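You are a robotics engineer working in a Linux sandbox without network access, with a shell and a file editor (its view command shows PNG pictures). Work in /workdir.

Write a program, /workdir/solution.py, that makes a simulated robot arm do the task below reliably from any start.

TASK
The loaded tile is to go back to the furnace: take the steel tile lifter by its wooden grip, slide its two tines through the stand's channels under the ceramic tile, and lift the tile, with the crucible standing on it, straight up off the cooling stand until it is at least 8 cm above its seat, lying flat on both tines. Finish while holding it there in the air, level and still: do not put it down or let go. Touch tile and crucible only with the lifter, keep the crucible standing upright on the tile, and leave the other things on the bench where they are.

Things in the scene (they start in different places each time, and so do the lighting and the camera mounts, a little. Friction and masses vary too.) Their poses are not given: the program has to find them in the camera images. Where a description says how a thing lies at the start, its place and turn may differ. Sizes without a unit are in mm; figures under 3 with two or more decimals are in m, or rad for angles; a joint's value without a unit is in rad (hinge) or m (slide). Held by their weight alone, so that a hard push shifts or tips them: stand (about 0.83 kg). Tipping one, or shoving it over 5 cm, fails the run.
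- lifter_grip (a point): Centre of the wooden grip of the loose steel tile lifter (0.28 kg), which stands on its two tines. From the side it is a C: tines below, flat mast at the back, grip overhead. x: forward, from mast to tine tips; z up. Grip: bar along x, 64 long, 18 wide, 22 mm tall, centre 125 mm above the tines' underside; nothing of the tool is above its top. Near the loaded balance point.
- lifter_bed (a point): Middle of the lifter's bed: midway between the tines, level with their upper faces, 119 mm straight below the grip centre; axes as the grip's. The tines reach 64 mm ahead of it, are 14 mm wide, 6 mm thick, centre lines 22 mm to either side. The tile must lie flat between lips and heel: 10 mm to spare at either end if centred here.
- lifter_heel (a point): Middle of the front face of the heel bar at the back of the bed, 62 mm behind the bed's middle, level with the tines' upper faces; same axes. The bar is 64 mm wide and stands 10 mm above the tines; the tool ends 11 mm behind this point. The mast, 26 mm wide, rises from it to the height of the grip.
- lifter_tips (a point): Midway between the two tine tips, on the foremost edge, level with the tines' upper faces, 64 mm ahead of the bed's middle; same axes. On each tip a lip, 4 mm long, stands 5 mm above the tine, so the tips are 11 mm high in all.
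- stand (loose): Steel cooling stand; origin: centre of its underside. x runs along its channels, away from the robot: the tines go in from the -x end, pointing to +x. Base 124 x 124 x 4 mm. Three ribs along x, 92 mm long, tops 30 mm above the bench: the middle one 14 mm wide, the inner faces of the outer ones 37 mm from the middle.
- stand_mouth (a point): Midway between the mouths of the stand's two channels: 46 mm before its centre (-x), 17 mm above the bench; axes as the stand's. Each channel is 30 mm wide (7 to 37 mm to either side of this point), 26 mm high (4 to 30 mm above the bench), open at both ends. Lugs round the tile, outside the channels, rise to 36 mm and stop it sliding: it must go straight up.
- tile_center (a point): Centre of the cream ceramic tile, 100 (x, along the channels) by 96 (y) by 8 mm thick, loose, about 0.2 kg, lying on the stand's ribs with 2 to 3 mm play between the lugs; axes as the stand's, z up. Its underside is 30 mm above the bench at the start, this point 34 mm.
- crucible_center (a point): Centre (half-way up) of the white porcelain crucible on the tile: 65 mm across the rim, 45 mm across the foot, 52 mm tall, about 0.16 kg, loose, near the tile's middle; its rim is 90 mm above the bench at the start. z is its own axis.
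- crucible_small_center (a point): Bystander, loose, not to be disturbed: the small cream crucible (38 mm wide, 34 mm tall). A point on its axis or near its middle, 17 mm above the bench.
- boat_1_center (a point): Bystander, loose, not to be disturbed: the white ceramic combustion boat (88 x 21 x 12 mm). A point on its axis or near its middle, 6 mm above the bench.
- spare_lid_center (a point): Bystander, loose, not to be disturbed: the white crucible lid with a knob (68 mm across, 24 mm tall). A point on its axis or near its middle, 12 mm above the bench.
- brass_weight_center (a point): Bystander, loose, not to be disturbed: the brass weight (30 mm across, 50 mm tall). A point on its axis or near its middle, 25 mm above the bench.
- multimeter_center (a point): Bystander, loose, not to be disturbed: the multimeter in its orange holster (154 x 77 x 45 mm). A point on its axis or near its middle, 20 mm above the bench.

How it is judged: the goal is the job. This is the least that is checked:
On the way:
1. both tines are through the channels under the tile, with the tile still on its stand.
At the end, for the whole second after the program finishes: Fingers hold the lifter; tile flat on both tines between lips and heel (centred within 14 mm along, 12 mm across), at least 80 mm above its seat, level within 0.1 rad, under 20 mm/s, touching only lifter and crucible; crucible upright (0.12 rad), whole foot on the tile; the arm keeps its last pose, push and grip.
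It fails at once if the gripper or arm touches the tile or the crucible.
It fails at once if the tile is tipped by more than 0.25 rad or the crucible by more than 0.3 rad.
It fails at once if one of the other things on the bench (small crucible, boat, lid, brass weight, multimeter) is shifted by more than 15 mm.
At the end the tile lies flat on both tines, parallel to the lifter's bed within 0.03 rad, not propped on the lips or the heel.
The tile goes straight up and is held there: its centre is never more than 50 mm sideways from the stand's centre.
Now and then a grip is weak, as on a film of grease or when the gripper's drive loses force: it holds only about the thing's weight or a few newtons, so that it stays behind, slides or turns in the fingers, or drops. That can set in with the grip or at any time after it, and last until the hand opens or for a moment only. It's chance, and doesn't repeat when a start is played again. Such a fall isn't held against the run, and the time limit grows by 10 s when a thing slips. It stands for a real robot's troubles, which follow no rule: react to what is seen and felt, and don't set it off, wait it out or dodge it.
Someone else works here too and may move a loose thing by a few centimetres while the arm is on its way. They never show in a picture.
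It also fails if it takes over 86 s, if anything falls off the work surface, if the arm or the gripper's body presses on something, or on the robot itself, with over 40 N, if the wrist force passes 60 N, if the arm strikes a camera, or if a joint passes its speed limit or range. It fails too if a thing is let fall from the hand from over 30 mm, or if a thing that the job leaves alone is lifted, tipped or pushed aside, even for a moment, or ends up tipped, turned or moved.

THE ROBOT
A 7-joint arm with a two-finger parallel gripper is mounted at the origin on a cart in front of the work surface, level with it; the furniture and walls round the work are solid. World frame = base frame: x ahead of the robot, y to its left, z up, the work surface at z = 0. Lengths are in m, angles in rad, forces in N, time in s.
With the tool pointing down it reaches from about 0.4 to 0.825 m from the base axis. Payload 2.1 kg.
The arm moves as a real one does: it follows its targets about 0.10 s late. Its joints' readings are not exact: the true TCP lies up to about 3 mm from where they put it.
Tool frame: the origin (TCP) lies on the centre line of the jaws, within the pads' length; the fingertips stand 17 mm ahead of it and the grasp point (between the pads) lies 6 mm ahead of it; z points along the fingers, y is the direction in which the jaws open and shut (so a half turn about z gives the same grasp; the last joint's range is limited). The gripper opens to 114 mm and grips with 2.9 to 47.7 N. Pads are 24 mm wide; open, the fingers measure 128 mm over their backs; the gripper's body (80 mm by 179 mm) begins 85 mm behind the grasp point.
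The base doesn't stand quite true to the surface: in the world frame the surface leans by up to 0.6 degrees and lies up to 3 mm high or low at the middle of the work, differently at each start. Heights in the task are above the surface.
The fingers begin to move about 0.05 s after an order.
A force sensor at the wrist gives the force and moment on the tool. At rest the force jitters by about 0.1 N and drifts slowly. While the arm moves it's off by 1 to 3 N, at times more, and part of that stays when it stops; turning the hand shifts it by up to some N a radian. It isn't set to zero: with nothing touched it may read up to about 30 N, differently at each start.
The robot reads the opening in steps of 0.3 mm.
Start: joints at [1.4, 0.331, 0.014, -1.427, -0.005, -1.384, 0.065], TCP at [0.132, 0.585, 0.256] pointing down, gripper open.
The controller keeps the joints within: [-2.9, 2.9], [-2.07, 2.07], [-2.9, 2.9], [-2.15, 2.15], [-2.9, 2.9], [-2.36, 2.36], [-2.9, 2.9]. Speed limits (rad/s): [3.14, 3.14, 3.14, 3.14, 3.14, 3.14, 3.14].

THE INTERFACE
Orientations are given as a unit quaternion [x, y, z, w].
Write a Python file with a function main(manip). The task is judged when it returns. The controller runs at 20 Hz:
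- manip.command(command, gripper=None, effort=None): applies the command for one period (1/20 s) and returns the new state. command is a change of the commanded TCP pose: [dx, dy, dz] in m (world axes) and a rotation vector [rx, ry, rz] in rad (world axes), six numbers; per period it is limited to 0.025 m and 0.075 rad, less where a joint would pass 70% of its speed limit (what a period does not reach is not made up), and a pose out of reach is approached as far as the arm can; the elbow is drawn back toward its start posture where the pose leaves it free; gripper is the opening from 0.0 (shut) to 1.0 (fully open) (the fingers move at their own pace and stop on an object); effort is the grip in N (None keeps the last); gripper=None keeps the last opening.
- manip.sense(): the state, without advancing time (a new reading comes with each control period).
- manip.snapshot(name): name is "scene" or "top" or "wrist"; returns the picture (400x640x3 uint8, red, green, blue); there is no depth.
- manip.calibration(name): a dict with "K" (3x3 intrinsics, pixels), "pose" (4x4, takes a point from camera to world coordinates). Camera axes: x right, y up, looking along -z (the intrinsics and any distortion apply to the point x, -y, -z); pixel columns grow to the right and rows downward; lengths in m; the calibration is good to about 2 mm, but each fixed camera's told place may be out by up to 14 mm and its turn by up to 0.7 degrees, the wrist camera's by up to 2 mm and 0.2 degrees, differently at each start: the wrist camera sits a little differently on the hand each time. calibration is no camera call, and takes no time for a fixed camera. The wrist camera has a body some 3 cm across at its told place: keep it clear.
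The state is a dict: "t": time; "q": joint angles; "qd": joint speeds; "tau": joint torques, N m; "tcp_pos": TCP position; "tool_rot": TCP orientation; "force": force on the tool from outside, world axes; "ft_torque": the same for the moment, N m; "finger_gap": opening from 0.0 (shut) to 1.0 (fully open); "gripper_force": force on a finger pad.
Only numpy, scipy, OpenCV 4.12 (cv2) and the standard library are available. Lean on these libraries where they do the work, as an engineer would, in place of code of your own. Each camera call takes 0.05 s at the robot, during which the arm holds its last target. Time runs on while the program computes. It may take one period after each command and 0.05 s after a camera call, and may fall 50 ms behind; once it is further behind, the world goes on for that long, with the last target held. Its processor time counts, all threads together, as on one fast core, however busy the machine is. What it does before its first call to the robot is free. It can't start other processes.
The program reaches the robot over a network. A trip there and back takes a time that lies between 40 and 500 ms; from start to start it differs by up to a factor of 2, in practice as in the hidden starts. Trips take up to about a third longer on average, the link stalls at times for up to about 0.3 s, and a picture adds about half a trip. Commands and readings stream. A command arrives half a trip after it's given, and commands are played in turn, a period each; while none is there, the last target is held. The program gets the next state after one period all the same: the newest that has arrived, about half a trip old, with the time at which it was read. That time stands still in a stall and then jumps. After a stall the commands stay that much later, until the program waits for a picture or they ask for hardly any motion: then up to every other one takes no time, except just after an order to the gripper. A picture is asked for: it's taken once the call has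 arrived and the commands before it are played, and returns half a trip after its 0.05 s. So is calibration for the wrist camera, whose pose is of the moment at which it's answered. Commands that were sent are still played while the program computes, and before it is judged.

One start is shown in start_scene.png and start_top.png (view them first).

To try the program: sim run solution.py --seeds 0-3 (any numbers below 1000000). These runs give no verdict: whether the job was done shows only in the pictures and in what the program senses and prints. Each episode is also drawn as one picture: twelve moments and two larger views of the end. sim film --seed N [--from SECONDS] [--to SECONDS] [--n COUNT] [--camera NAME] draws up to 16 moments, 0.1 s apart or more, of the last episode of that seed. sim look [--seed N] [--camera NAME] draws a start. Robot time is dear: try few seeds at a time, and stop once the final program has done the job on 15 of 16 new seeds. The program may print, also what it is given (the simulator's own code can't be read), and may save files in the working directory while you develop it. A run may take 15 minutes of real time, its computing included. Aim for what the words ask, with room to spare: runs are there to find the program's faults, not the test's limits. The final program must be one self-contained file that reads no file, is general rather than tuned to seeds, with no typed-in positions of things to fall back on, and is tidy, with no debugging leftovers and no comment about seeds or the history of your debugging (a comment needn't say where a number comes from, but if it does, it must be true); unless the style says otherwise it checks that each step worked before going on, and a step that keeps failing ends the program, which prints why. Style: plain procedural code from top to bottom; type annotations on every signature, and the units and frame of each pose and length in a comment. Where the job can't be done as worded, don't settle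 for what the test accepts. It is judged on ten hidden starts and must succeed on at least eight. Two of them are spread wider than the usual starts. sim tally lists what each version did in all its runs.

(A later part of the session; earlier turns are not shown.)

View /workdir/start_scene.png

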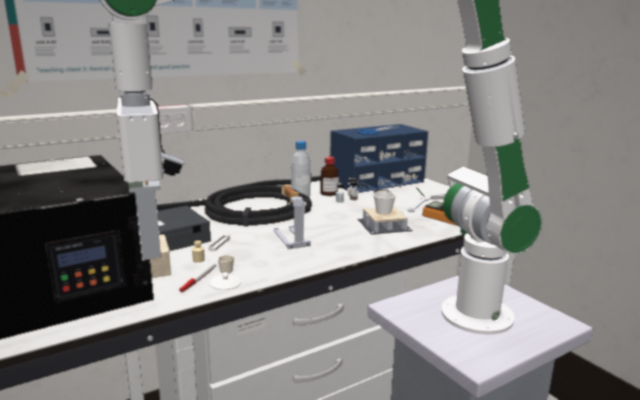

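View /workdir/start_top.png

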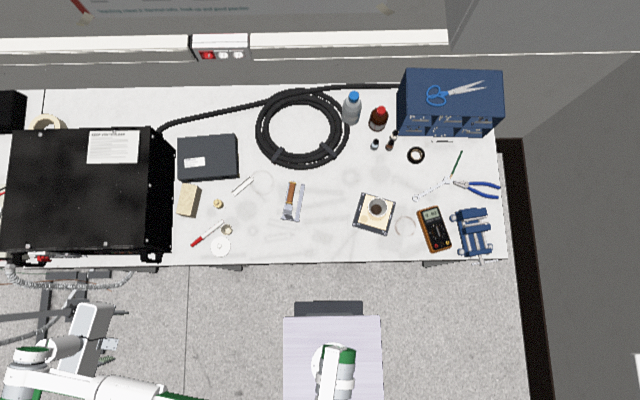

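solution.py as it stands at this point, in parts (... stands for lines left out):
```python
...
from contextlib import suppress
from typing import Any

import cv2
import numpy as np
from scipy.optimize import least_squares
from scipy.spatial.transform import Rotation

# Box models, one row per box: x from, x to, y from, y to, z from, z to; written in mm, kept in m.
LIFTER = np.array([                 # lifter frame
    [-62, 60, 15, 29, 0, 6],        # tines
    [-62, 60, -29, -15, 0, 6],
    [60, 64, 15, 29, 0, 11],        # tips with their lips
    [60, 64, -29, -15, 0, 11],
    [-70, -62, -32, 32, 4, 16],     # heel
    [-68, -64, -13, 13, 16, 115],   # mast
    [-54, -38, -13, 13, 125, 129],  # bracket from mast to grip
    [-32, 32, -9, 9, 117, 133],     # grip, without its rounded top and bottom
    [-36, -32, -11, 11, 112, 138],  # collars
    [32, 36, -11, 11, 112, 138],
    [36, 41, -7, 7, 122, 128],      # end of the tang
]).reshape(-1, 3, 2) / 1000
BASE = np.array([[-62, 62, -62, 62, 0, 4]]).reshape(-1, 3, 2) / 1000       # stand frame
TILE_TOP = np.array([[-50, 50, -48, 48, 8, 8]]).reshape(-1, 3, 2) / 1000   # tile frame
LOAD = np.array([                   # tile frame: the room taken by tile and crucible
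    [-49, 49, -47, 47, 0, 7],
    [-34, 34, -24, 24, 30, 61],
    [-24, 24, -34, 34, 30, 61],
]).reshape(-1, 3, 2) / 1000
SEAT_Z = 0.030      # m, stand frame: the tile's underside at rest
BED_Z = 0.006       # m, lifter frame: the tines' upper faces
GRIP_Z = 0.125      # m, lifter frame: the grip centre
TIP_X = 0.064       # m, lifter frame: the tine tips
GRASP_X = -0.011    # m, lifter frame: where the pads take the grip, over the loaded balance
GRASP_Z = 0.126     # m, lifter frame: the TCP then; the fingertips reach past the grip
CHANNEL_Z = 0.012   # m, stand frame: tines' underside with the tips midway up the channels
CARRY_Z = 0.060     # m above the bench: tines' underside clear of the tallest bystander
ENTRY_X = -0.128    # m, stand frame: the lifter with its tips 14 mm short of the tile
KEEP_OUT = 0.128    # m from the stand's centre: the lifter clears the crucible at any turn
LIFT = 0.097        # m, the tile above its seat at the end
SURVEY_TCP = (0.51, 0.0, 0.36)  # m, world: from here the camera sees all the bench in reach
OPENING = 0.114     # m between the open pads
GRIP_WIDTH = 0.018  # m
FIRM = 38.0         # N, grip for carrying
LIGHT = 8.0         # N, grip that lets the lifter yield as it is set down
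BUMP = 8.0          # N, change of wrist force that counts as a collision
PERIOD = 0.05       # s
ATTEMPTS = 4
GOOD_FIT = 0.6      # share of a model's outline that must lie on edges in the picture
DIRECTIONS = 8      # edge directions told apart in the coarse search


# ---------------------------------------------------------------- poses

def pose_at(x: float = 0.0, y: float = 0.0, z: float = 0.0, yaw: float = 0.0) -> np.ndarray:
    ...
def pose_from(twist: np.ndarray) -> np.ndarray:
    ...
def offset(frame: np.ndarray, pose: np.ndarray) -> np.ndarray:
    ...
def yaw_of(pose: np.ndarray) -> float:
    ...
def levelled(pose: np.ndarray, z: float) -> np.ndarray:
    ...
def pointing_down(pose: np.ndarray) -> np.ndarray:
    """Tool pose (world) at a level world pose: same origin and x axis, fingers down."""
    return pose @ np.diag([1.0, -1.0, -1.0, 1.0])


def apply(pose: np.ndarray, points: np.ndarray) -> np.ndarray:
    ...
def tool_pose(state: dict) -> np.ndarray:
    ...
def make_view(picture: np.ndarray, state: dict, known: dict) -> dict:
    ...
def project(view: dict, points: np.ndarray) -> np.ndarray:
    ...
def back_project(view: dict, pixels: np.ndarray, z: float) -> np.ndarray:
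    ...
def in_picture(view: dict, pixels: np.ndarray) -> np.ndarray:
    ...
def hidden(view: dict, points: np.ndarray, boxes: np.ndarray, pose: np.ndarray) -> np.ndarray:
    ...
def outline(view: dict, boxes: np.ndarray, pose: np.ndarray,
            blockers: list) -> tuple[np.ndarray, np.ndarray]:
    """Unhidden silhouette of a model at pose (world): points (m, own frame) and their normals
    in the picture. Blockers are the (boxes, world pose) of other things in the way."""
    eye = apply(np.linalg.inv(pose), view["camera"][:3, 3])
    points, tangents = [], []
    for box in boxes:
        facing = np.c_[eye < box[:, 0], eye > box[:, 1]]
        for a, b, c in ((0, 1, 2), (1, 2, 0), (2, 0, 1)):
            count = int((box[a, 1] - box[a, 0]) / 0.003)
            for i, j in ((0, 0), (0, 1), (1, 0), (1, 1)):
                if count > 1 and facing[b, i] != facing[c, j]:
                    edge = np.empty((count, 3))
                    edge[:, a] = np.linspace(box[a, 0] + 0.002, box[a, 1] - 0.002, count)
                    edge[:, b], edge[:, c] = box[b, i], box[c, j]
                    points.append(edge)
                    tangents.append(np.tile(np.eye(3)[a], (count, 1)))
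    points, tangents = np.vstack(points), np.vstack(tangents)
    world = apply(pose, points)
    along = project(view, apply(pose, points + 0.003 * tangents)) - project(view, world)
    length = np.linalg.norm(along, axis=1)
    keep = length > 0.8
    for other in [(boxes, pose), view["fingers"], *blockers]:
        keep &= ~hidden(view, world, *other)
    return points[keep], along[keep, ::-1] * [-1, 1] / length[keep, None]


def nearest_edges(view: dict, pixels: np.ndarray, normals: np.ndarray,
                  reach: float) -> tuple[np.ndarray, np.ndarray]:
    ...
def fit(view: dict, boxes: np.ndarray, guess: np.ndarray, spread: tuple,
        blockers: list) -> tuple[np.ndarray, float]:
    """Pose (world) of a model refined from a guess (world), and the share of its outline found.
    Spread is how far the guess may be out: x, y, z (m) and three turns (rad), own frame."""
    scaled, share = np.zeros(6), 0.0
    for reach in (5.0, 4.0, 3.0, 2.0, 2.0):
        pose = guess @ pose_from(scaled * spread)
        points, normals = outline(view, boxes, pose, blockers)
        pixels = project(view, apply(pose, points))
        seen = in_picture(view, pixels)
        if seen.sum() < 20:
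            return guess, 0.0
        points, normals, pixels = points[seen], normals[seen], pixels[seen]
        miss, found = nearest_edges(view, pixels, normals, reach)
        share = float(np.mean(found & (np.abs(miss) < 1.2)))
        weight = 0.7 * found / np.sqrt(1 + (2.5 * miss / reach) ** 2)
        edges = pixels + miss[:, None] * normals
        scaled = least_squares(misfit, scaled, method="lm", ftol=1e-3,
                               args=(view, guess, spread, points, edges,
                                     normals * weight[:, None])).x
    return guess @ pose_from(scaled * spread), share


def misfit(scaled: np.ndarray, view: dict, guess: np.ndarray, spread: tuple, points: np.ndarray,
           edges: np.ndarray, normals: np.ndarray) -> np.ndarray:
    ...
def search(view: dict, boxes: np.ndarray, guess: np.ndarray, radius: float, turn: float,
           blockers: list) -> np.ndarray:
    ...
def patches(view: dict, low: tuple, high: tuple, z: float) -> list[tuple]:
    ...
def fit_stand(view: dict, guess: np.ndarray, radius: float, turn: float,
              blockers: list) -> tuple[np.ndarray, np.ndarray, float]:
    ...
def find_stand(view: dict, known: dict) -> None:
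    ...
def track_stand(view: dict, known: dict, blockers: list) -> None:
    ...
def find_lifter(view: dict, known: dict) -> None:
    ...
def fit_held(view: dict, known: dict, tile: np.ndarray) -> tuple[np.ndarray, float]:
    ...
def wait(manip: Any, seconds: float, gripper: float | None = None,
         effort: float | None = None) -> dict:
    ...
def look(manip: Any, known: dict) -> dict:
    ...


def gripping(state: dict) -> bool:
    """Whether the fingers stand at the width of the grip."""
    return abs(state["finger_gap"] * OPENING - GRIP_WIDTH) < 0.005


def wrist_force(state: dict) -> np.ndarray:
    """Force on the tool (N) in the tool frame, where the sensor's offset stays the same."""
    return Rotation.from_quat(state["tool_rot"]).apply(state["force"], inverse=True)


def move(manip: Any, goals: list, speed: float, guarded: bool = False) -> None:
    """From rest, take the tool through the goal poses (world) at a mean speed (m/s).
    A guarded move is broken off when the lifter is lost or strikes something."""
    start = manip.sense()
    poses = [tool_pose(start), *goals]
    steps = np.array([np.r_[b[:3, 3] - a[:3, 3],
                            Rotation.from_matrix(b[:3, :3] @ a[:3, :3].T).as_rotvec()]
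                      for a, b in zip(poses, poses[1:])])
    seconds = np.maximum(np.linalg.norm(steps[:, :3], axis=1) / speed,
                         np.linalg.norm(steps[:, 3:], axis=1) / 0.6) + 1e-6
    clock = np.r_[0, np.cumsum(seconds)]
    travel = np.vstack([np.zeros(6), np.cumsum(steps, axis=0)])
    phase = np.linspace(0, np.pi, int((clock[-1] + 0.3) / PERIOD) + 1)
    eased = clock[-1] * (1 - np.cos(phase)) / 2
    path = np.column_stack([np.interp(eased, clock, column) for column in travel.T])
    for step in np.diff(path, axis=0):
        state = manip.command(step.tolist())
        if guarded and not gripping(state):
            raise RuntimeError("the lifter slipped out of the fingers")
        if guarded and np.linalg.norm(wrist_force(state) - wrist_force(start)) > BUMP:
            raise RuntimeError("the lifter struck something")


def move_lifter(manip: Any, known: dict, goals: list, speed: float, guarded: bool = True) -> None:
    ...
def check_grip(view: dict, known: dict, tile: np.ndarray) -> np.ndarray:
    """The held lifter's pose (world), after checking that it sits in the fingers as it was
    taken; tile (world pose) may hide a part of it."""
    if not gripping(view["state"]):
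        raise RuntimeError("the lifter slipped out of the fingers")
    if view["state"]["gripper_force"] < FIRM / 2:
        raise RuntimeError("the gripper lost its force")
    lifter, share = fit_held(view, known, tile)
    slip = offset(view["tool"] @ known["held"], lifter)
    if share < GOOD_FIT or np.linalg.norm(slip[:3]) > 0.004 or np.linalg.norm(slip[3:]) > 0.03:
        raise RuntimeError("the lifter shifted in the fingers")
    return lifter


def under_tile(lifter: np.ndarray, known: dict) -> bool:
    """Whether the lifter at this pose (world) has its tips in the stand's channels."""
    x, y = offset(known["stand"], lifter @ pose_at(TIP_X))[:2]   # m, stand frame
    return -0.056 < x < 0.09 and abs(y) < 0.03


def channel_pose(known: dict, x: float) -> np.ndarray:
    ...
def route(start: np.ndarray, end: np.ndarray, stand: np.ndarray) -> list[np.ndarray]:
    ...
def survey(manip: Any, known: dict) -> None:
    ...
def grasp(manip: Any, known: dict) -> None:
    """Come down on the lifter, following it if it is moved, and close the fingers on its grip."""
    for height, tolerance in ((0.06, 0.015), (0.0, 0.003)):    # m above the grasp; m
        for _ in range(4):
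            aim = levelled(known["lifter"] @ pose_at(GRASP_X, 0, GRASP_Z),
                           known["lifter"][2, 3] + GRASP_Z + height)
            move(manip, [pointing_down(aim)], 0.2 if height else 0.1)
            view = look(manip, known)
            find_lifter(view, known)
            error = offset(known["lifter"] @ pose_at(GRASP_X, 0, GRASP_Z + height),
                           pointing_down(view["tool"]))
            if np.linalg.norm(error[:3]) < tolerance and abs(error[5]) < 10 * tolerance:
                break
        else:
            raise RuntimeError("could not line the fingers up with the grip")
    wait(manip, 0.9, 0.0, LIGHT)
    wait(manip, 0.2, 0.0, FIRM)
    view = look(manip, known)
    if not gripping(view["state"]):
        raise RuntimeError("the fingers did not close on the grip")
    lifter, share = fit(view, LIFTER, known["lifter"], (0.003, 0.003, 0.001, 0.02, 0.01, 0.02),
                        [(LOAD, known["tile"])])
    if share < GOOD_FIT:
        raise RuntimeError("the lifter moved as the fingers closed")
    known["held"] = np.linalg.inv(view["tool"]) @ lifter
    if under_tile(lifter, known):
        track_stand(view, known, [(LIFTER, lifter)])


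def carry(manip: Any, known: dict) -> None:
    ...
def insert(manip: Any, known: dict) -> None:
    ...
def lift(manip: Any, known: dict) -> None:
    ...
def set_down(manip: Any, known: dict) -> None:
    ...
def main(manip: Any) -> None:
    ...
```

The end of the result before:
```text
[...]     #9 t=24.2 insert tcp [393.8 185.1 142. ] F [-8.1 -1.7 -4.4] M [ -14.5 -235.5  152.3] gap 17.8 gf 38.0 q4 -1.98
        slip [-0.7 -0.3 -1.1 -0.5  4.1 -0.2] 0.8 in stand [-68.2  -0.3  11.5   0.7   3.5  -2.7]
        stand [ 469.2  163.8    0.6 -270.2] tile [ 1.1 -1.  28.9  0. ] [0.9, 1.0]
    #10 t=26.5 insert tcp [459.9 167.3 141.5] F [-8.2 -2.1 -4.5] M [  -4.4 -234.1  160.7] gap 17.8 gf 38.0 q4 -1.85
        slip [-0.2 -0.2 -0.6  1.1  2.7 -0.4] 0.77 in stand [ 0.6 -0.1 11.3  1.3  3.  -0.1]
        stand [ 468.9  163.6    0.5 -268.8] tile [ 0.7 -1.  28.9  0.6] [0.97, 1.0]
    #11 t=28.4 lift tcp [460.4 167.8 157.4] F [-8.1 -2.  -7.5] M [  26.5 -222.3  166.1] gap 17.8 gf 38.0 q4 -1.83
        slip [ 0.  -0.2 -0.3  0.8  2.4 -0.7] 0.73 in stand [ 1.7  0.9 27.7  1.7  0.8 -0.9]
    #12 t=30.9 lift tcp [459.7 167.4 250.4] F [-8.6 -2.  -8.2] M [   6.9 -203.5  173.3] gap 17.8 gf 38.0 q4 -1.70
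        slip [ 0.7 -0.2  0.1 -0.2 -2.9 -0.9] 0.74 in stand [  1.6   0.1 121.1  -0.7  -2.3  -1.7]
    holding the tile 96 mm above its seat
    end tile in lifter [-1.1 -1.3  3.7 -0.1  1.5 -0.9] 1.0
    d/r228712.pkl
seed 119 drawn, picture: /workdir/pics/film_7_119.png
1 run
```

```bash
cd /workdir; cat > zoom.py <<'E'
import sys,pickle,cv2,numpy as np,solution as S
out=[]
for a in sys.argv[1:]:
    f,i=a.split(':'); e=pickle.load(open(f'd/r{f}.pkl','rb'))[int(i)]; v=S.make_view(e['pic'],e['state'],e['known'])
    b,pose,sh,bl=max([f for f in e['fits'] if len(f[0])>2],key=lambda f:f[2])
    pose,sh=S.fit(v,S.LIFTER,pose,(0.003, 0.003, 0.003, 0.01, 0.01, 0.02),bl)
    p,n=S.outline(v,S.LIFTER,pose,bl); px=S.project(v,S.apply(pose,p)); miss,found=S.nearest_edges(v,px,n,2.)
    x0=int(px[:,0].mean())-55; y0=min(int(px[:,1].min())-8,140); Z=5
    o=cv2.resize(np.clip(v['image'][y0:y0+260,x0:x0+110,::-1]*1.3,0,255).astype('uint8'),None,fx=Z,fy=Z,interpolation=cv2.INTER_CUBIC)
    for q,m,f in zip(px,miss,found): cv2.circle(o,tuple(np.rint((q-[x0,y0]+.5)*Z-.5).astype(int)),2,(0,255,0) if f and abs(m)<1.2 else (0,0,255) if f else (255,0,0),-1)
    out.append(o); print(sh)
cv2.imwrite('m.png',np.hstack(out))
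E
python3 zoom.py 228095:5 228095:14 228712:4
```

View /workdir/m.png

```text
0.873900293255132
0.676923076923077
0.7947214076246334
```

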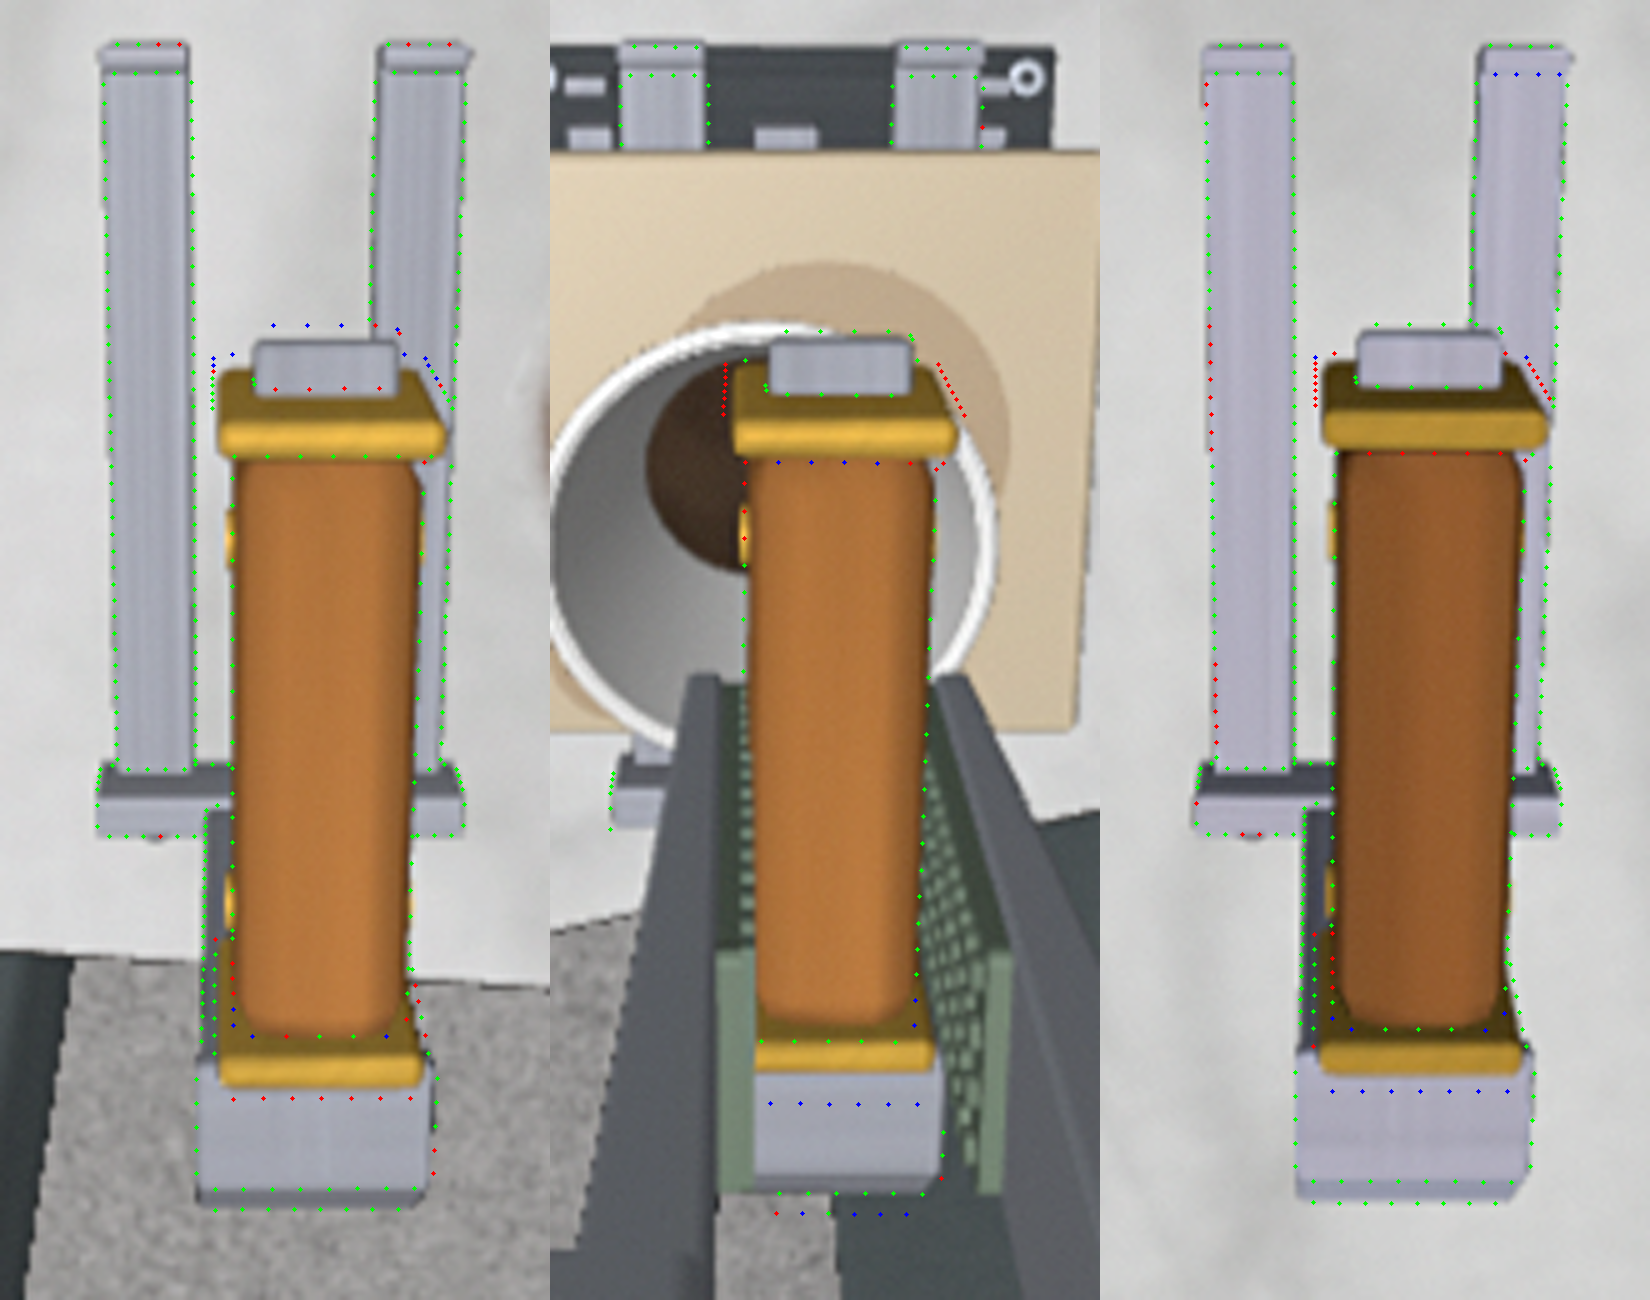

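```bash
cd /workdir; cat > ba.py <<'E'
import pickle,glob,numpy as np,solution as S
from scipy.optimize import least_squares
np.set_printoptions(precision=1,suppress=True,linewidth=200)
V=[]
L=pickle.load(open(glob.glob('d/p1*')[0],'rb'))
for c,im,cal,s in L[4:8]:
    k={'K':cal['K'],'camera':np.linalg.inv(S.tool_pose(s))@cal['pose']}; v=S.make_view(im,s,k); S.find_stand(v,k); S.find_lifter(v,k); V+=[[v,S.levelled(k['lifter'],-0.001),[(S.LOAD,k['tile'])]]]*1
for f,idx in {'225509':[1,2,8,10],'228095':[1,2,5],'228371':[1,2],'228712':[1,2,4]}.items():
    L=pickle.load(open(f'd/r{f}.pkl','rb'))
    for i in idx:
        e=L[i]; b,pose,sh,bl=max([f for f in e['fits'] if len(f[0])>2],key=lambda f:f[2]); V.append([S.make_view(e['pic'],e['state'],e['known']),S.levelled(pose,pose[2,3]),bl])
N='hx hz mx0 mx1 my mz bx0 bx1 by bz0 bz1 gy gz0 gz1 c0 c1 cy cz0 cz1 tx ty tz0 tz1 lipx'.split()
p0=np.array([-70,4,-68,-64,13,115,-54,-38,13,125,129,9,117,133,32,35,10.3,113,138,41,7,122,128,60.])
def B(p):
    hx,hz,mx0,mx1,my,mz,bx0,bx1,by,bz0,bz1,gy,gz0,gz1,c0,c1,cy,cz0,cz1,tx,ty,tz0,tz1,lx=p
    return np.array([[-62,60,15,29,0,6],[-62,60,-29,-15,0,6],[lx,64,15,29,0,11],[lx,64,-29,-15,0,11],[hx,-62,-32,32,hz,16],[mx0,mx1,-my,my,16,mz],[bx0,bx1,-by,by,bz0,bz1],[-32,32,-gy,gy,gz0,gz1],[-c1,-c0,-cy,cy,cz0,cz1],[c0,c1,-cy,cy,cz0,cz1],[c1,tx,-ty,ty,tz0,tz1]]).reshape(-1,3,2)/1000
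p=p0.copy(); X=np.zeros((len(V),6)); sp=np.array([.005,.005,.003,.004,.004,.02])
for reach in (3,3,2,2,2,1.5):
    b=B(p); D=[]; sh=[]
    for (v,g,bl),x in zip(V,X):
        pose=g@S.pose_from(x*sp); pts,n=S.outline(v,b,pose,bl); px=S.project(v,S.apply(pose,pts)); ok=S.in_picture(v,px); pts,n,px=pts[ok],n[ok],px[ok]
        u=(pts[:,None]-b[None,:,:,0])/(b[:,:,1]-b[:,:,0]); ins=np.all((u>-1e-6)&(u<1+1e-6),2)*(((abs(u)<1e-6)|(abs(u-1)<1e-6)).sum(2)); o=ins.argmax(1); u=u[np.arange(len(o)),o]
        m,f=S.nearest_edges(v,px,n,reach); w=f/np.sqrt(1+(2.5*m/reach)**2); D.append((o,u,px+m[:,None]*n,n*w[:,None])); sh.append(np.mean(f&(abs(m)<1.2)))
    def res(z):
        q=z[:len(p0)]; Y=z[len(p0):].reshape(-1,6); b=B(q); r=[(q-p0)/1.0,Y.ravel()]
        for (v,g,bl),x,(o,u,e,n) in zip(V,Y,D):
            pts=b[o,:,0]+u*(b[o,:,1]-b[o,:,0]); r.append(((S.project(v,S.apply(g@S.pose_from(x*sp),pts))-e)*n).sum(1))
        return np.concatenate(r)
    z=least_squares(res,np.r_[p,X.ravel()],method='lm',ftol=1e-4).x; p=z[:len(p0)]; X=z[len(p0):].reshape(-1,6); print(np.mean(sh),p)
print(dict(zip(N,p.round(1).tolist())))
for (v,g,bl),x in zip(V,X): print(S.offset(np.eye(4),g@S.pose_from(x*sp))*1000)
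E
OMP_NUM_THREADS=1 python3 ba.py
```

```text
0.8759026883233442 [-69.9   1.7 -66.9 -64.3  13.  115.1 -54.2 -38.   12.9 125.9 127.7   9.  118.5 132.4  31.6  34.6  10.3 112.7 137.3  40.2   6.5 122.9 126.6  59.8]
0.9460275496178503 [-69.9   1.5 -67.1 -64.4  13.  114.6 -54.4 -38.3  13.  126.5 127.    9.  118.4 132.1  31.4  34.5  10.2 113.  137.1  39.9   7.  123.  126.3  59.6]
0.9680011852004367 [-69.9   1.6 -67.1 -64.4  13.  114.5 -54.5 -38.3  13.  126.9 126.8   8.9 118.3 132.1  31.4  34.4  10.2 113.  137.   39.8   7.  123.  126.3  59.5]
0.9423763235930924 [-69.9   1.5 -66.9 -64.4  13.1 114.7 -54.5 -38.4  13.  126.9 126.8   8.9 118.3 132.1  31.3  34.4  10.2 113.  137.   39.8   7.  123.  126.3  59.4]
0.94243460710579 [-69.9   1.5 -66.9 -64.4  13.1 114.8 -54.5 -38.5  13.  126.9 126.8   8.9 118.3 132.1  31.3  34.4  10.2 113.  137.   39.8   7.  123.  126.3  59.3]
0.9452840167631279 [-69.9   1.6 -66.9 -64.4  13.1 114.7 -54.5 -38.6  13.  126.9 126.9   8.9 118.3 132.1  31.3  34.5  10.2 113.1 137.   39.8   7.  122.9 126.4  59.1]
{'hx': -69.9, 'hz': 1.6, 'mx0': -66.9, 'mx1': -64.4, 'my': 13.1, 'mz': 114.7, 'bx0': -54.5, 'bx1': -38.6, 'by': 13.0, 'bz0': 126.9, 'bz1': 126.9, 'gy': 8.9, 'gz0': 118.3, 'gz1': 132.1, 'c0': 31.3, 'c1': 34.5, 'cy': 10.2, 'cz0': 113.1, 'cz1': 137.0, 'tx': 39.8, 'ty': 7.0, 'tz0': 122.9, 'tz1': 126.4, 'lipx': 59.1}
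[ 538.7   73.     3.8   -3.8    6.  -143.9]
[ 538.5   72.8    2.4   -1.3    6.5 -147.8]
[ 537.1   71.2    2.4   -1.4    6.5 -149.2]
[ 536.6   72.3    2.2   -0.1    6.7 -146. ]
[560.3  -3.7   5.3   2.4  -0.1 596.5]
[560.5  -3.5   5.3   4.4  -1.8 598.2]
[576.3   3.5   5.8   2.8  -1.8 712.8]
[576.3   3.5   5.6   4.1  -2.5 713.2]
[ 433.7 -179.8   -1.4    2.2    0.1   97.1]
[ 434.3 -180.7   -1.5   -1.6   -1.2   97.1]
[ 432.9 -179.8   -2.6    0.8   -1.4   97.3]
[ 531.5 -100.8    1.5    0.5    3.8  182.4]
[ 531.3 -101.7    1.1    1.     1.9  180.8]
[ 559.3 -160.9    2.6    1.    -0.6 -375.3]
[ 560.4 -160.     3.2   -0.7   -1.8 -374.7]
[ 559.2 -161.2    2.1   -0.4    0.1 -376.7]
```

```bash
cd /workdir; cat > ed.py <<'E'
s=open('solution.py').read()
def R(a,b):
    global s
    assert s.count(a)==1,a
    s=s.replace(a,b)
a=s.index('LIFTER = np'); b=s.index('BASE = ')
s=s[:a]+'''LIFTER = np.array([                         # lifter frame
    [-62, 59.5, 15, 29, 0, 6],              # tines
    [-62, 59.5, -29, -15, 0, 6],
    [59.5, 64, 15, 29, 0, 11],              # tips with their lips
    [59.5, 64, -29, -15, 0, 11],
    [-70, -62, -32, 32, 2, 16],             # heel
    [-67, -64.4, -13, 13, 16, 115],         # mast
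    [-54.5, -38.5, -13, 13, 126.5, 127],    # top of the bracket from mast to grip
    [-31.4, 31.4, -9, 9, 118, 132],         # grip, without its rounded top and bottom
    [-34.5, -31.4, -10.2, 10.2, 113, 137],  # collars
    [31.4, 34.5, -10.2, 10.2, 113, 137],
    [34.5, 40, -7, 7, 123, 126.5],          # end of the tang
]).reshape(-1, 3, 2) / 1000
'''+s[b:]
R('''            count = int((box[a, 1] - box[a, 0]) / 0.003)
''','''            length = box[a, 1] - box[a, 0]
            count = int(min(length / 0.002, 4 + length / 0.004))
''')
R('if count > 1 and','if count > 2 and')
R('''    length = np.linalg.norm(along, axis=1)
    keep = length > 0.8''','''    size = np.linalg.norm(along, axis=1)
    keep = size > 0.8''')
R('/ length[keep, None]','/ size[keep, None]')
R('''and the share of its outline found.
    Spread is''','''and the share of its outline found,
    taken in the direction in which it is least. Spread is''')
R('''Spread is how far the guess may be out: x, y, z (m) and three turns (rad), own frame."""''','''Spread is how far the guess may be out:
    x, y, z (m) and three turns (rad), in the model's frame."""''')
R('''        share = float(np.mean(found & (np.abs(miss) < 1.2)))
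''','''        hits = normals[found & (np.abs(miss) < 1.3)]
        share = float(eigvalsh(hits.T @ hits, normals.T @ normals + np.eye(2))[0])
''')
R('from scipy.optimize','from scipy.linalg import eigvalsh\nfrom scipy.optimize')
R('GOOD_FIT = 0.6 ','GOOD_FIT = 0.55')
R('''def wrist_force''','''def check_fingers(state: dict) -> None:
    """Fail unless the fingers press firmly on the grip."""
    if not gripping(state):
        raise RuntimeError("the lifter is not between the fingers")
    if state["gripper_force"] < FIRM / 2:
        raise RuntimeError("the gripper lost its force")


def wrist_force''')
R('''        if guarded and not gripping(state):
            raise RuntimeError("the lifter slipped out of the fingers")
        if guarded and np.linalg.norm(wrist_force(state) - wrist_force(start)) > BUMP:
            raise RuntimeError("the lifter struck something")
''','''        if guarded:
            check_fingers(state)
            if np.linalg.norm(wrist_force(state) - wrist_force(start)) > BUMP:
                raise RuntimeError("the lifter struck something")
''')
R('''    if not gripping(view["state"]):
        raise RuntimeError("the lifter slipped out of the fingers")
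    if view["state"]["gripper_force"] < FIRM / 2:
        raise RuntimeError("the gripper lost its force")
''','''    check_fingers(view["state"])
''')
R('''    if not gripping(view["state"]):
        raise RuntimeError("the fingers did not close on the grip")
''','''    check_fingers(view["state"])
''')
a=s.index('    for height, tolerance'); b=s.index('        else:\n            raise RuntimeError("could not line the fingers')
s=s[:a]+'''    for height, tolerance in ((0.06, 0.015), (0.0, 0.0035)):    # m above the grasp; m
        for _ in range(4):
            move(manip, [grasp_pose(known, height)], 0.2 if height else 0.1)
            view = look(manip, known)
            find_lifter(view, known)
            error = offset(grasp_pose(known, height), view["tool"])
            if np.linalg.norm(error[:3]) < tolerance and abs(error[5]) < 10 * tolerance:
                break
'''+s[b:]
R('def under_tile','''def grasp_pose(known: dict, height: float) -> np.ndarray:
    """Tool pose (world) a height (m) above the grasp. Where the channels' entry is too near the
    base for an upright hand, the hand leans forward, which keeps the wrist further out."""
    entry = known["stand"] @ pose_at(ENTRY_X + GRASP_X)
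    lean = np.clip((INNER_REACH - np.linalg.norm(entry[:2, 3])) / HAND_LENGTH, 0.0, 0.22)   # rad
    grip = known["lifter"] @ pose_at(GRASP_X, 0, GRASP_Z)
    return pointing_down(levelled(grip, grip[2, 3] + height)
                         @ pose_from(np.array([0, 0, 0, 0, lean, 0])))


def under_tile''')
R('''OPENING = ''','''INNER_REACH = 0.39  # m from the base axis: the nearest an upright hand works with room to spare
HAND_LENGTH = 0.40  # m, roughly, from the wrist's bend to the TCP
OPENING = ''')
R('"""Tool pose (world) at a level world pose: same origin and x axis, fingers down."""','"""Tool pose (world) with the origin and x axis of a world pose, fingers along its -z."""')
open('solution.py','w').write(s)
E
python3 ed.py
cat > replay.py <<'E'
import sys,pickle,glob,numpy as np,solution as S
np.set_printoptions(precision=1,suppress=True,linewidth=200)
for f in sys.argv[1:]:
    L=pickle.load(open(f'd/r{f}.pkl','rb')); k=None; print(f)
    for i,e in enumerate(L):
        v=S.make_view(e['pic'],e['state'],e['known'])
        if k is None: k=dict(e['known']); S.find_stand(v,k)
        if e['state']['finger_gap']>.9:
            try: S.find_lifter(v,k); print(i,'lifter',S.offset(np.eye(4),k['lifter'])*1000,round(S.fit(v,S.LIFTER,k['lifter'],(1e-4,)*6,[(S.LOAD,k['tile'])])[1],2))
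            except RuntimeError as r: print(i,r)
        elif e['known']['phase']=='free':
            l,sh=S.fit(v,S.LIFTER,k['lifter'],(0.003, 0.003, 0.001, 0.02, 0.01, 0.02),[(S.LOAD,k['tile'])]); k['held']=np.linalg.inv(v['tool'])@l; print(i,'grasp',S.offset(k['lifter'],l)*1000,round(sh,2))
        else:
            t=e['known']['tile'] if e['known']['phase']!='lift' else v['tool']@k['held']@S.pose_at(z=.006)
            l,sh=S.fit_held(v,k,t); o=''
            for tw in ([0,0,-.006,0,0,0],[0,0,0,0,-.06,0],[0,0,-.004,0,-.2,0]):
                G=S.pose_at(-.011,0,.125); k2=dict(k,held=k['held']@G@np.linalg.inv(S.pose_from(np.array(tw)))@np.linalg.inv(G)); l2,s2=S.fit_held(v,k2,t); d=S.offset(v['tool']@k2['held'],l2); o+=f' | {np.linalg.norm(d[:3])*1000:.1f} {np.linalg.norm(d[3:]):.3f} {s2:.2f}'
            print(i,e['known']['phase'],S.offset(v['tool']@k['held'],l)*1000,round(sh,2),o)
E
OMP_NUM_THREADS=1 python3 replay.py 225509 228095 228371 228712
```

```text
225509
0 lifter [559.2  -0.7   7.2   6.6   9.1 601. ] 0.87
1 lifter [560.1  -3.6   5.1   3.7   0.5 596.5] 0.96
2 lifter [560.4  -3.5   4.9   5.2  -2.2 597.9] 0.96
3 grasp [ 0.1 -0.6  0.3  0.3 -0.4 -1.5] 0.93
4 carry [ 0.   0.1 -0.  -2.8 10.6  0.5] 0.05  | 0.4 0.004 0.06 | 0.5 0.014 0.05 | 1.1 0.004 0.16
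5 carry [ 0.6 -0.2 -0.1 -0.9 -6.3 -0. ] 0.1  | 0.2 0.001 0.06 | 0.9 0.009 0.07 | 1.1 0.010 0.06
6 lifter [575.9   3.9   6.8  -2.8  14.7 711.7] 0.68
7 lifter [575.6   7.8   9.2  14.5  -8.6 712.4] 0.88
8 lifter [576.1   3.3   5.1   3.   -1.8 711. ] 0.95
9 lifter [576.2   3.7   5.2   5.   -3.8 713.2] 0.95
10 lifter [576.1   3.4   5.1   4.7  -2.5 712.9] 0.96
11 grasp [ 0.  -0.2 -0.1  1.7 -0.9  2.2] 0.93
12 carry [ 0.2  0.   0.1  0.2 -1.6 -0.3] 0.93  | 2.4 0.004 0.69 | 2.2 0.021 0.60 | 1.2 0.003 0.38
13 carry [ 0.1 -0.   0.4  0.   0.8  0.1] 0.85  | 1.0 0.009 0.69 | 2.4 0.022 0.69 | 0.7 0.003 0.32
14 insert [-0.6 -0.1  0.   0.2  3.9 -0.5] 0.86  | 1.0 0.012 0.74 | 2.4 0.023 0.76 | 1.4 0.004 0.41
15 insert [ 0.2 -0.   0.3  0.1 -0.5 -0.5] 0.86  | 1.2 0.017 0.60 | 2.2 0.022 0.81 | 1.7 0.005 0.56
16 insert [-0.  -0.1  0.1  0.3  0.4 -0.2] 0.81  | 0.5 0.007 0.69 | 2.2 0.021 0.68 | 2.0 0.006 0.59
17 lift [-0.1 -0.   0.   0.3  0.6 -0.5] 0.82  | 0.3 0.009 0.62 | 2.2 0.022 0.66 | 2.0 0.005 0.59
18 lift [ 0.9 -0.1  0.3 -0.2 -6.6 -0.1] 0.8  | 0.5 0.013 0.62 | 2.1 0.020 0.58 | 2.1 0.006 0.64
228095
0 lifter [ 460.6 -186.8   -0.5    1.9   -3.4   97. ] 0.89
1 lifter [ 433.6 -179.8   -1.8    2.2   -0.4   96.7] 0.93
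2 lifter [ 434.  -180.7   -2.2   -1.7   -0.9   95.5] 0.93
3 lifter [ 432.9 -180.    -2.9    1.1   -2.3   95.6] 0.93
4 lifter [ 433.4 -180.1   -2.2   -0.4   -0.9   94.3] 0.96
5 lifter [ 432.8 -179.8   -2.9    0.8   -1.7   95.9] 0.93
6 grasp [-0.  -0.3  0.  -0.8  1.5 -2.2] 0.95
7 carry [ 0.  -0.3 -0.8 -2.8 11.6  0.1] 0.5  | 1.5 0.005 0.43 | 1.0 0.003 0.41 | 1.0 0.009 0.40
8 carry [  3.1  -0.2   0.2  -2.5 -11.4  -0.1] 0.56  | 1.5 0.004 0.37 | 0.9 0.004 0.38 | 1.5 0.010 0.35
9 insert [ 2.7 -0.3  0.1 -2.9 -8.6  0.1] 0.7  | 2.9 0.015 0.65 | 0.3 0.010 0.46 | 1.2 0.010 0.42
10 insert [ 2.7 -0.3  0.  -2.8 -8.8  0.3] 0.69  | 2.9 0.015 0.66 | 0.3 0.010 0.46 | 1.3 0.010 0.41
11 insert [ 0.8 -0.3 -0.7 -2.7  4.3  0.2] 0.46  | 1.5 0.003 0.34 | 0.6 0.006 0.62 | 1.3 0.012 0.61
12 insert [  3.1  -0.1   0.7  -2.1 -10.1   0.3] 0.76  | 1.0 0.006 0.39 | 3.8 0.035 0.52 | 1.6 0.008 0.47
13 lift [  3.1  -0.1   0.4  -2.1 -10.8   0.3] 0.72  | 3.3 0.018 0.56 | 2.2 0.024 0.53 | 1.4 0.010 0.53
14 lift [ 3.1 -0.1  0.6 -2.  -9.6  0.3] 0.75  | 1.1 0.007 0.41 | 2.2 0.023 0.56 | 1.5 0.011 0.53
15 lift [  3.1  -0.1   0.5  -2.2 -10.4   0.2] 0.75  | 0.9 0.008 0.42 | 2.2 0.024 0.55 | 1.5 0.011 0.54
16 lift [  3.1  -0.1   0.4  -2.1 -11.3   0.3] 0.72  | 3.3 0.018 0.55 | 2.1 0.024 0.54 | 1.7 0.012 0.51
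17 lifter [ 476.1   57.7    2.5    3.1   -1.3 -227.1] 0.91
18 lifter [ 476.4   57.2    3.2    2.6    0.5 -227.1] 0.91
19 lifter [ 476.4   57.1    3.2    1.6   -1.8 -226.7] 0.91
20 lifter [ 476.    57.9    2.8    2.6    0.7 -226.6] 0.9
21 lifter [ 476.5   58.     3.1    2.9   -2.7 -225.5] 0.92
22 grasp [-0.3 -0.1 -0.4  0.7  1.4 -1.4] 0.94
23 insert [  3.1  -0.3   0.9  -1.4 -12.8   1.5] 0.58  | 1.9 0.019 0.36 | 2.8 0.034 0.45 | 2.8 0.009 0.40
24 insert [  3.   -0.2   0.9  -1.5 -11.8   1.5] 0.58  | 1.9 0.017 0.38 | 2.8 0.033 0.45 | 2.7 0.009 0.40
25 insert [  3.1  -0.3   0.8  -1.5 -13.1   1.3] 0.58  | 1.9 0.017 0.36 | 2.8 0.034 0.45 | 2.8 0.009 0.42
26 lifter [ 475.6   58.8   -0.1    6.7   10.  -224.2] 0.67
27 lifter [ 479.6   57.3    4.2    2.1   -4.5 -221.3] 0.89
28 lifter [ 478.5   57.7    2.6    3.1    0.3 -221.2] 0.89
29 lifter [ 478.8   57.9    2.8    2.    -1.7 -221.1] 0.9
30 grasp [-0.3 -0.5 -0.1  1.8  1.3 -2.2] 0.94
31 insert [ 0.  -0.1 -0.  -0.4 -0.1  0.5] 0.95  | 1.9 0.006 0.71 | 2.2 0.021 0.64 | 1.3 0.002 0.56
32 lift [-0.  -0.1 -0.  -0.6  0.2  0.6] 0.95  | 1.8 0.007 0.73 | 2.2 0.020 0.65 | 1.2 0.004 0.58
33 lift [-0.4 -0.1 -0.2 -0.7  2.9 -0.1] 0.94  | 1.6 0.010 0.76 | 2.2 0.021 0.62 | 1.0 0.002 0.56
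228371
0 lifter [533.3 -99.4   3.1  -1.    2.5 187. ] 0.94
1 lifter [ 531.2 -100.8    1.     0.4    4.6  181.9] 0.96
2 lifter [ 531.1 -101.7    0.8    1.2    2.4  180.5] 0.96
3 grasp [ 0.4 -0.1  0.5 -1.2 -2.4  0.2] 0.97
4 carry [ 0.  -0.1  0.  -0.2  0.  -0.5] 0.97  | 2.1 0.006 0.74 | 2.4 0.021 0.57 | 0.9 0.003 0.37
5 carry [ 0.  -0.1  0.1 -0.  -0.7  0.2] 0.96  | 1.9 0.006 0.73 | 2.5 0.023 0.55 | 0.9 0.003 0.39
6 insert [-0.2 -0.2  0.1 -0.3  1.  -0.3] 0.94  | 2.0 0.007 0.73 | 2.5 0.023 0.54 | 0.6 0.000 0.37
7 insert [ 0.4 -0.1  0.4 -0.5 -2.5 -0.3] 0.93  | 1.9 0.007 0.71 | 0.2 0.004 0.74 | 1.0 0.001 0.55
8 insert [ 0.  -0.1  0.1  0.3  0.3 -0.3] 0.88  | 0.5 0.009 0.73 | 2.4 0.019 0.62 | 0.8 0.002 0.55
9 lift [-0.2 -0.1 -0.1  0.3  1.3  0. ] 0.82  | 1.3 0.009 0.77 | 2.1 0.013 0.65 | 1.3 0.001 0.47
10 lift [-0.1 -0.2 -0.  -0.   1.4  0. ] 0.81  | 1.0 0.009 0.73 | 2.0 0.018 0.49 | 1.4 0.001 0.55
228712
0 lifter [ 586.4 -154.8    4.8    2.1    4.9 -384.6] 0.8
1 lifter [ 559.3 -160.9    2.4    1.5   -1.4 -376. ] 0.93
2 lifter [ 560.4 -159.9    2.5   -0.7   -3.3 -375.3] 0.91
3 lifter [ 559.  -161.1    1.2    0.4   -1.1 -376.8] 0.87
4 lifter [ 559.2 -161.1    1.8    0.7   -0.8 -376.7] 0.93
5 grasp [ 0.2 -0.5  0.2 -0.5 -1.1  0.7] 0.96
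6 carry [ 0.1 -0.2 -0.1 -1.1 -0.7 -0.4] 0.95  | 2.1 0.008 0.78 | 1.7 0.017 0.69 | 1.0 0.001 0.27
7 carry [-0.4 -0.1 -0.3 -0.3  1.9 -1. ] 0.96  | 1.2 0.010 0.77 | 1.9 0.019 0.65 | 1.0 0.002 0.39
8 insert [ 0.8 -0.2  0.2 -1.  -6.  -0.2] 0.95  | 1.7 0.001 0.82 | 2.1 0.019 0.67 | 1.1 0.003 0.40
9 insert [ 0.1 -0.2 -0.1 -0.8 -1.1 -0.2] 0.92  | 1.3 0.013 0.62 | 1.9 0.018 0.74 | 1.4 0.002 0.56
10 insert [-0.4 -0.2 -0.2  0.1  2.5 -0.6] 0.88  | 1.1 0.010 0.78 | 1.7 0.016 0.68 | 0.9 0.002 0.48
11 lift [-0.2 -0.2 -0.4  0.3  0.4 -0.1] 0.86  | 1.1 0.010 0.65 | 1.7 0.019 0.61 | 1.0 0.002 0.33
12 lift [ 1.1 -0.2  0.3 -0.8 -8.4 -0.5] 0.87  | 1.5 0.002 0.76 | 1.5 0.016 0.67 | 1.2 0.002 0.50
```

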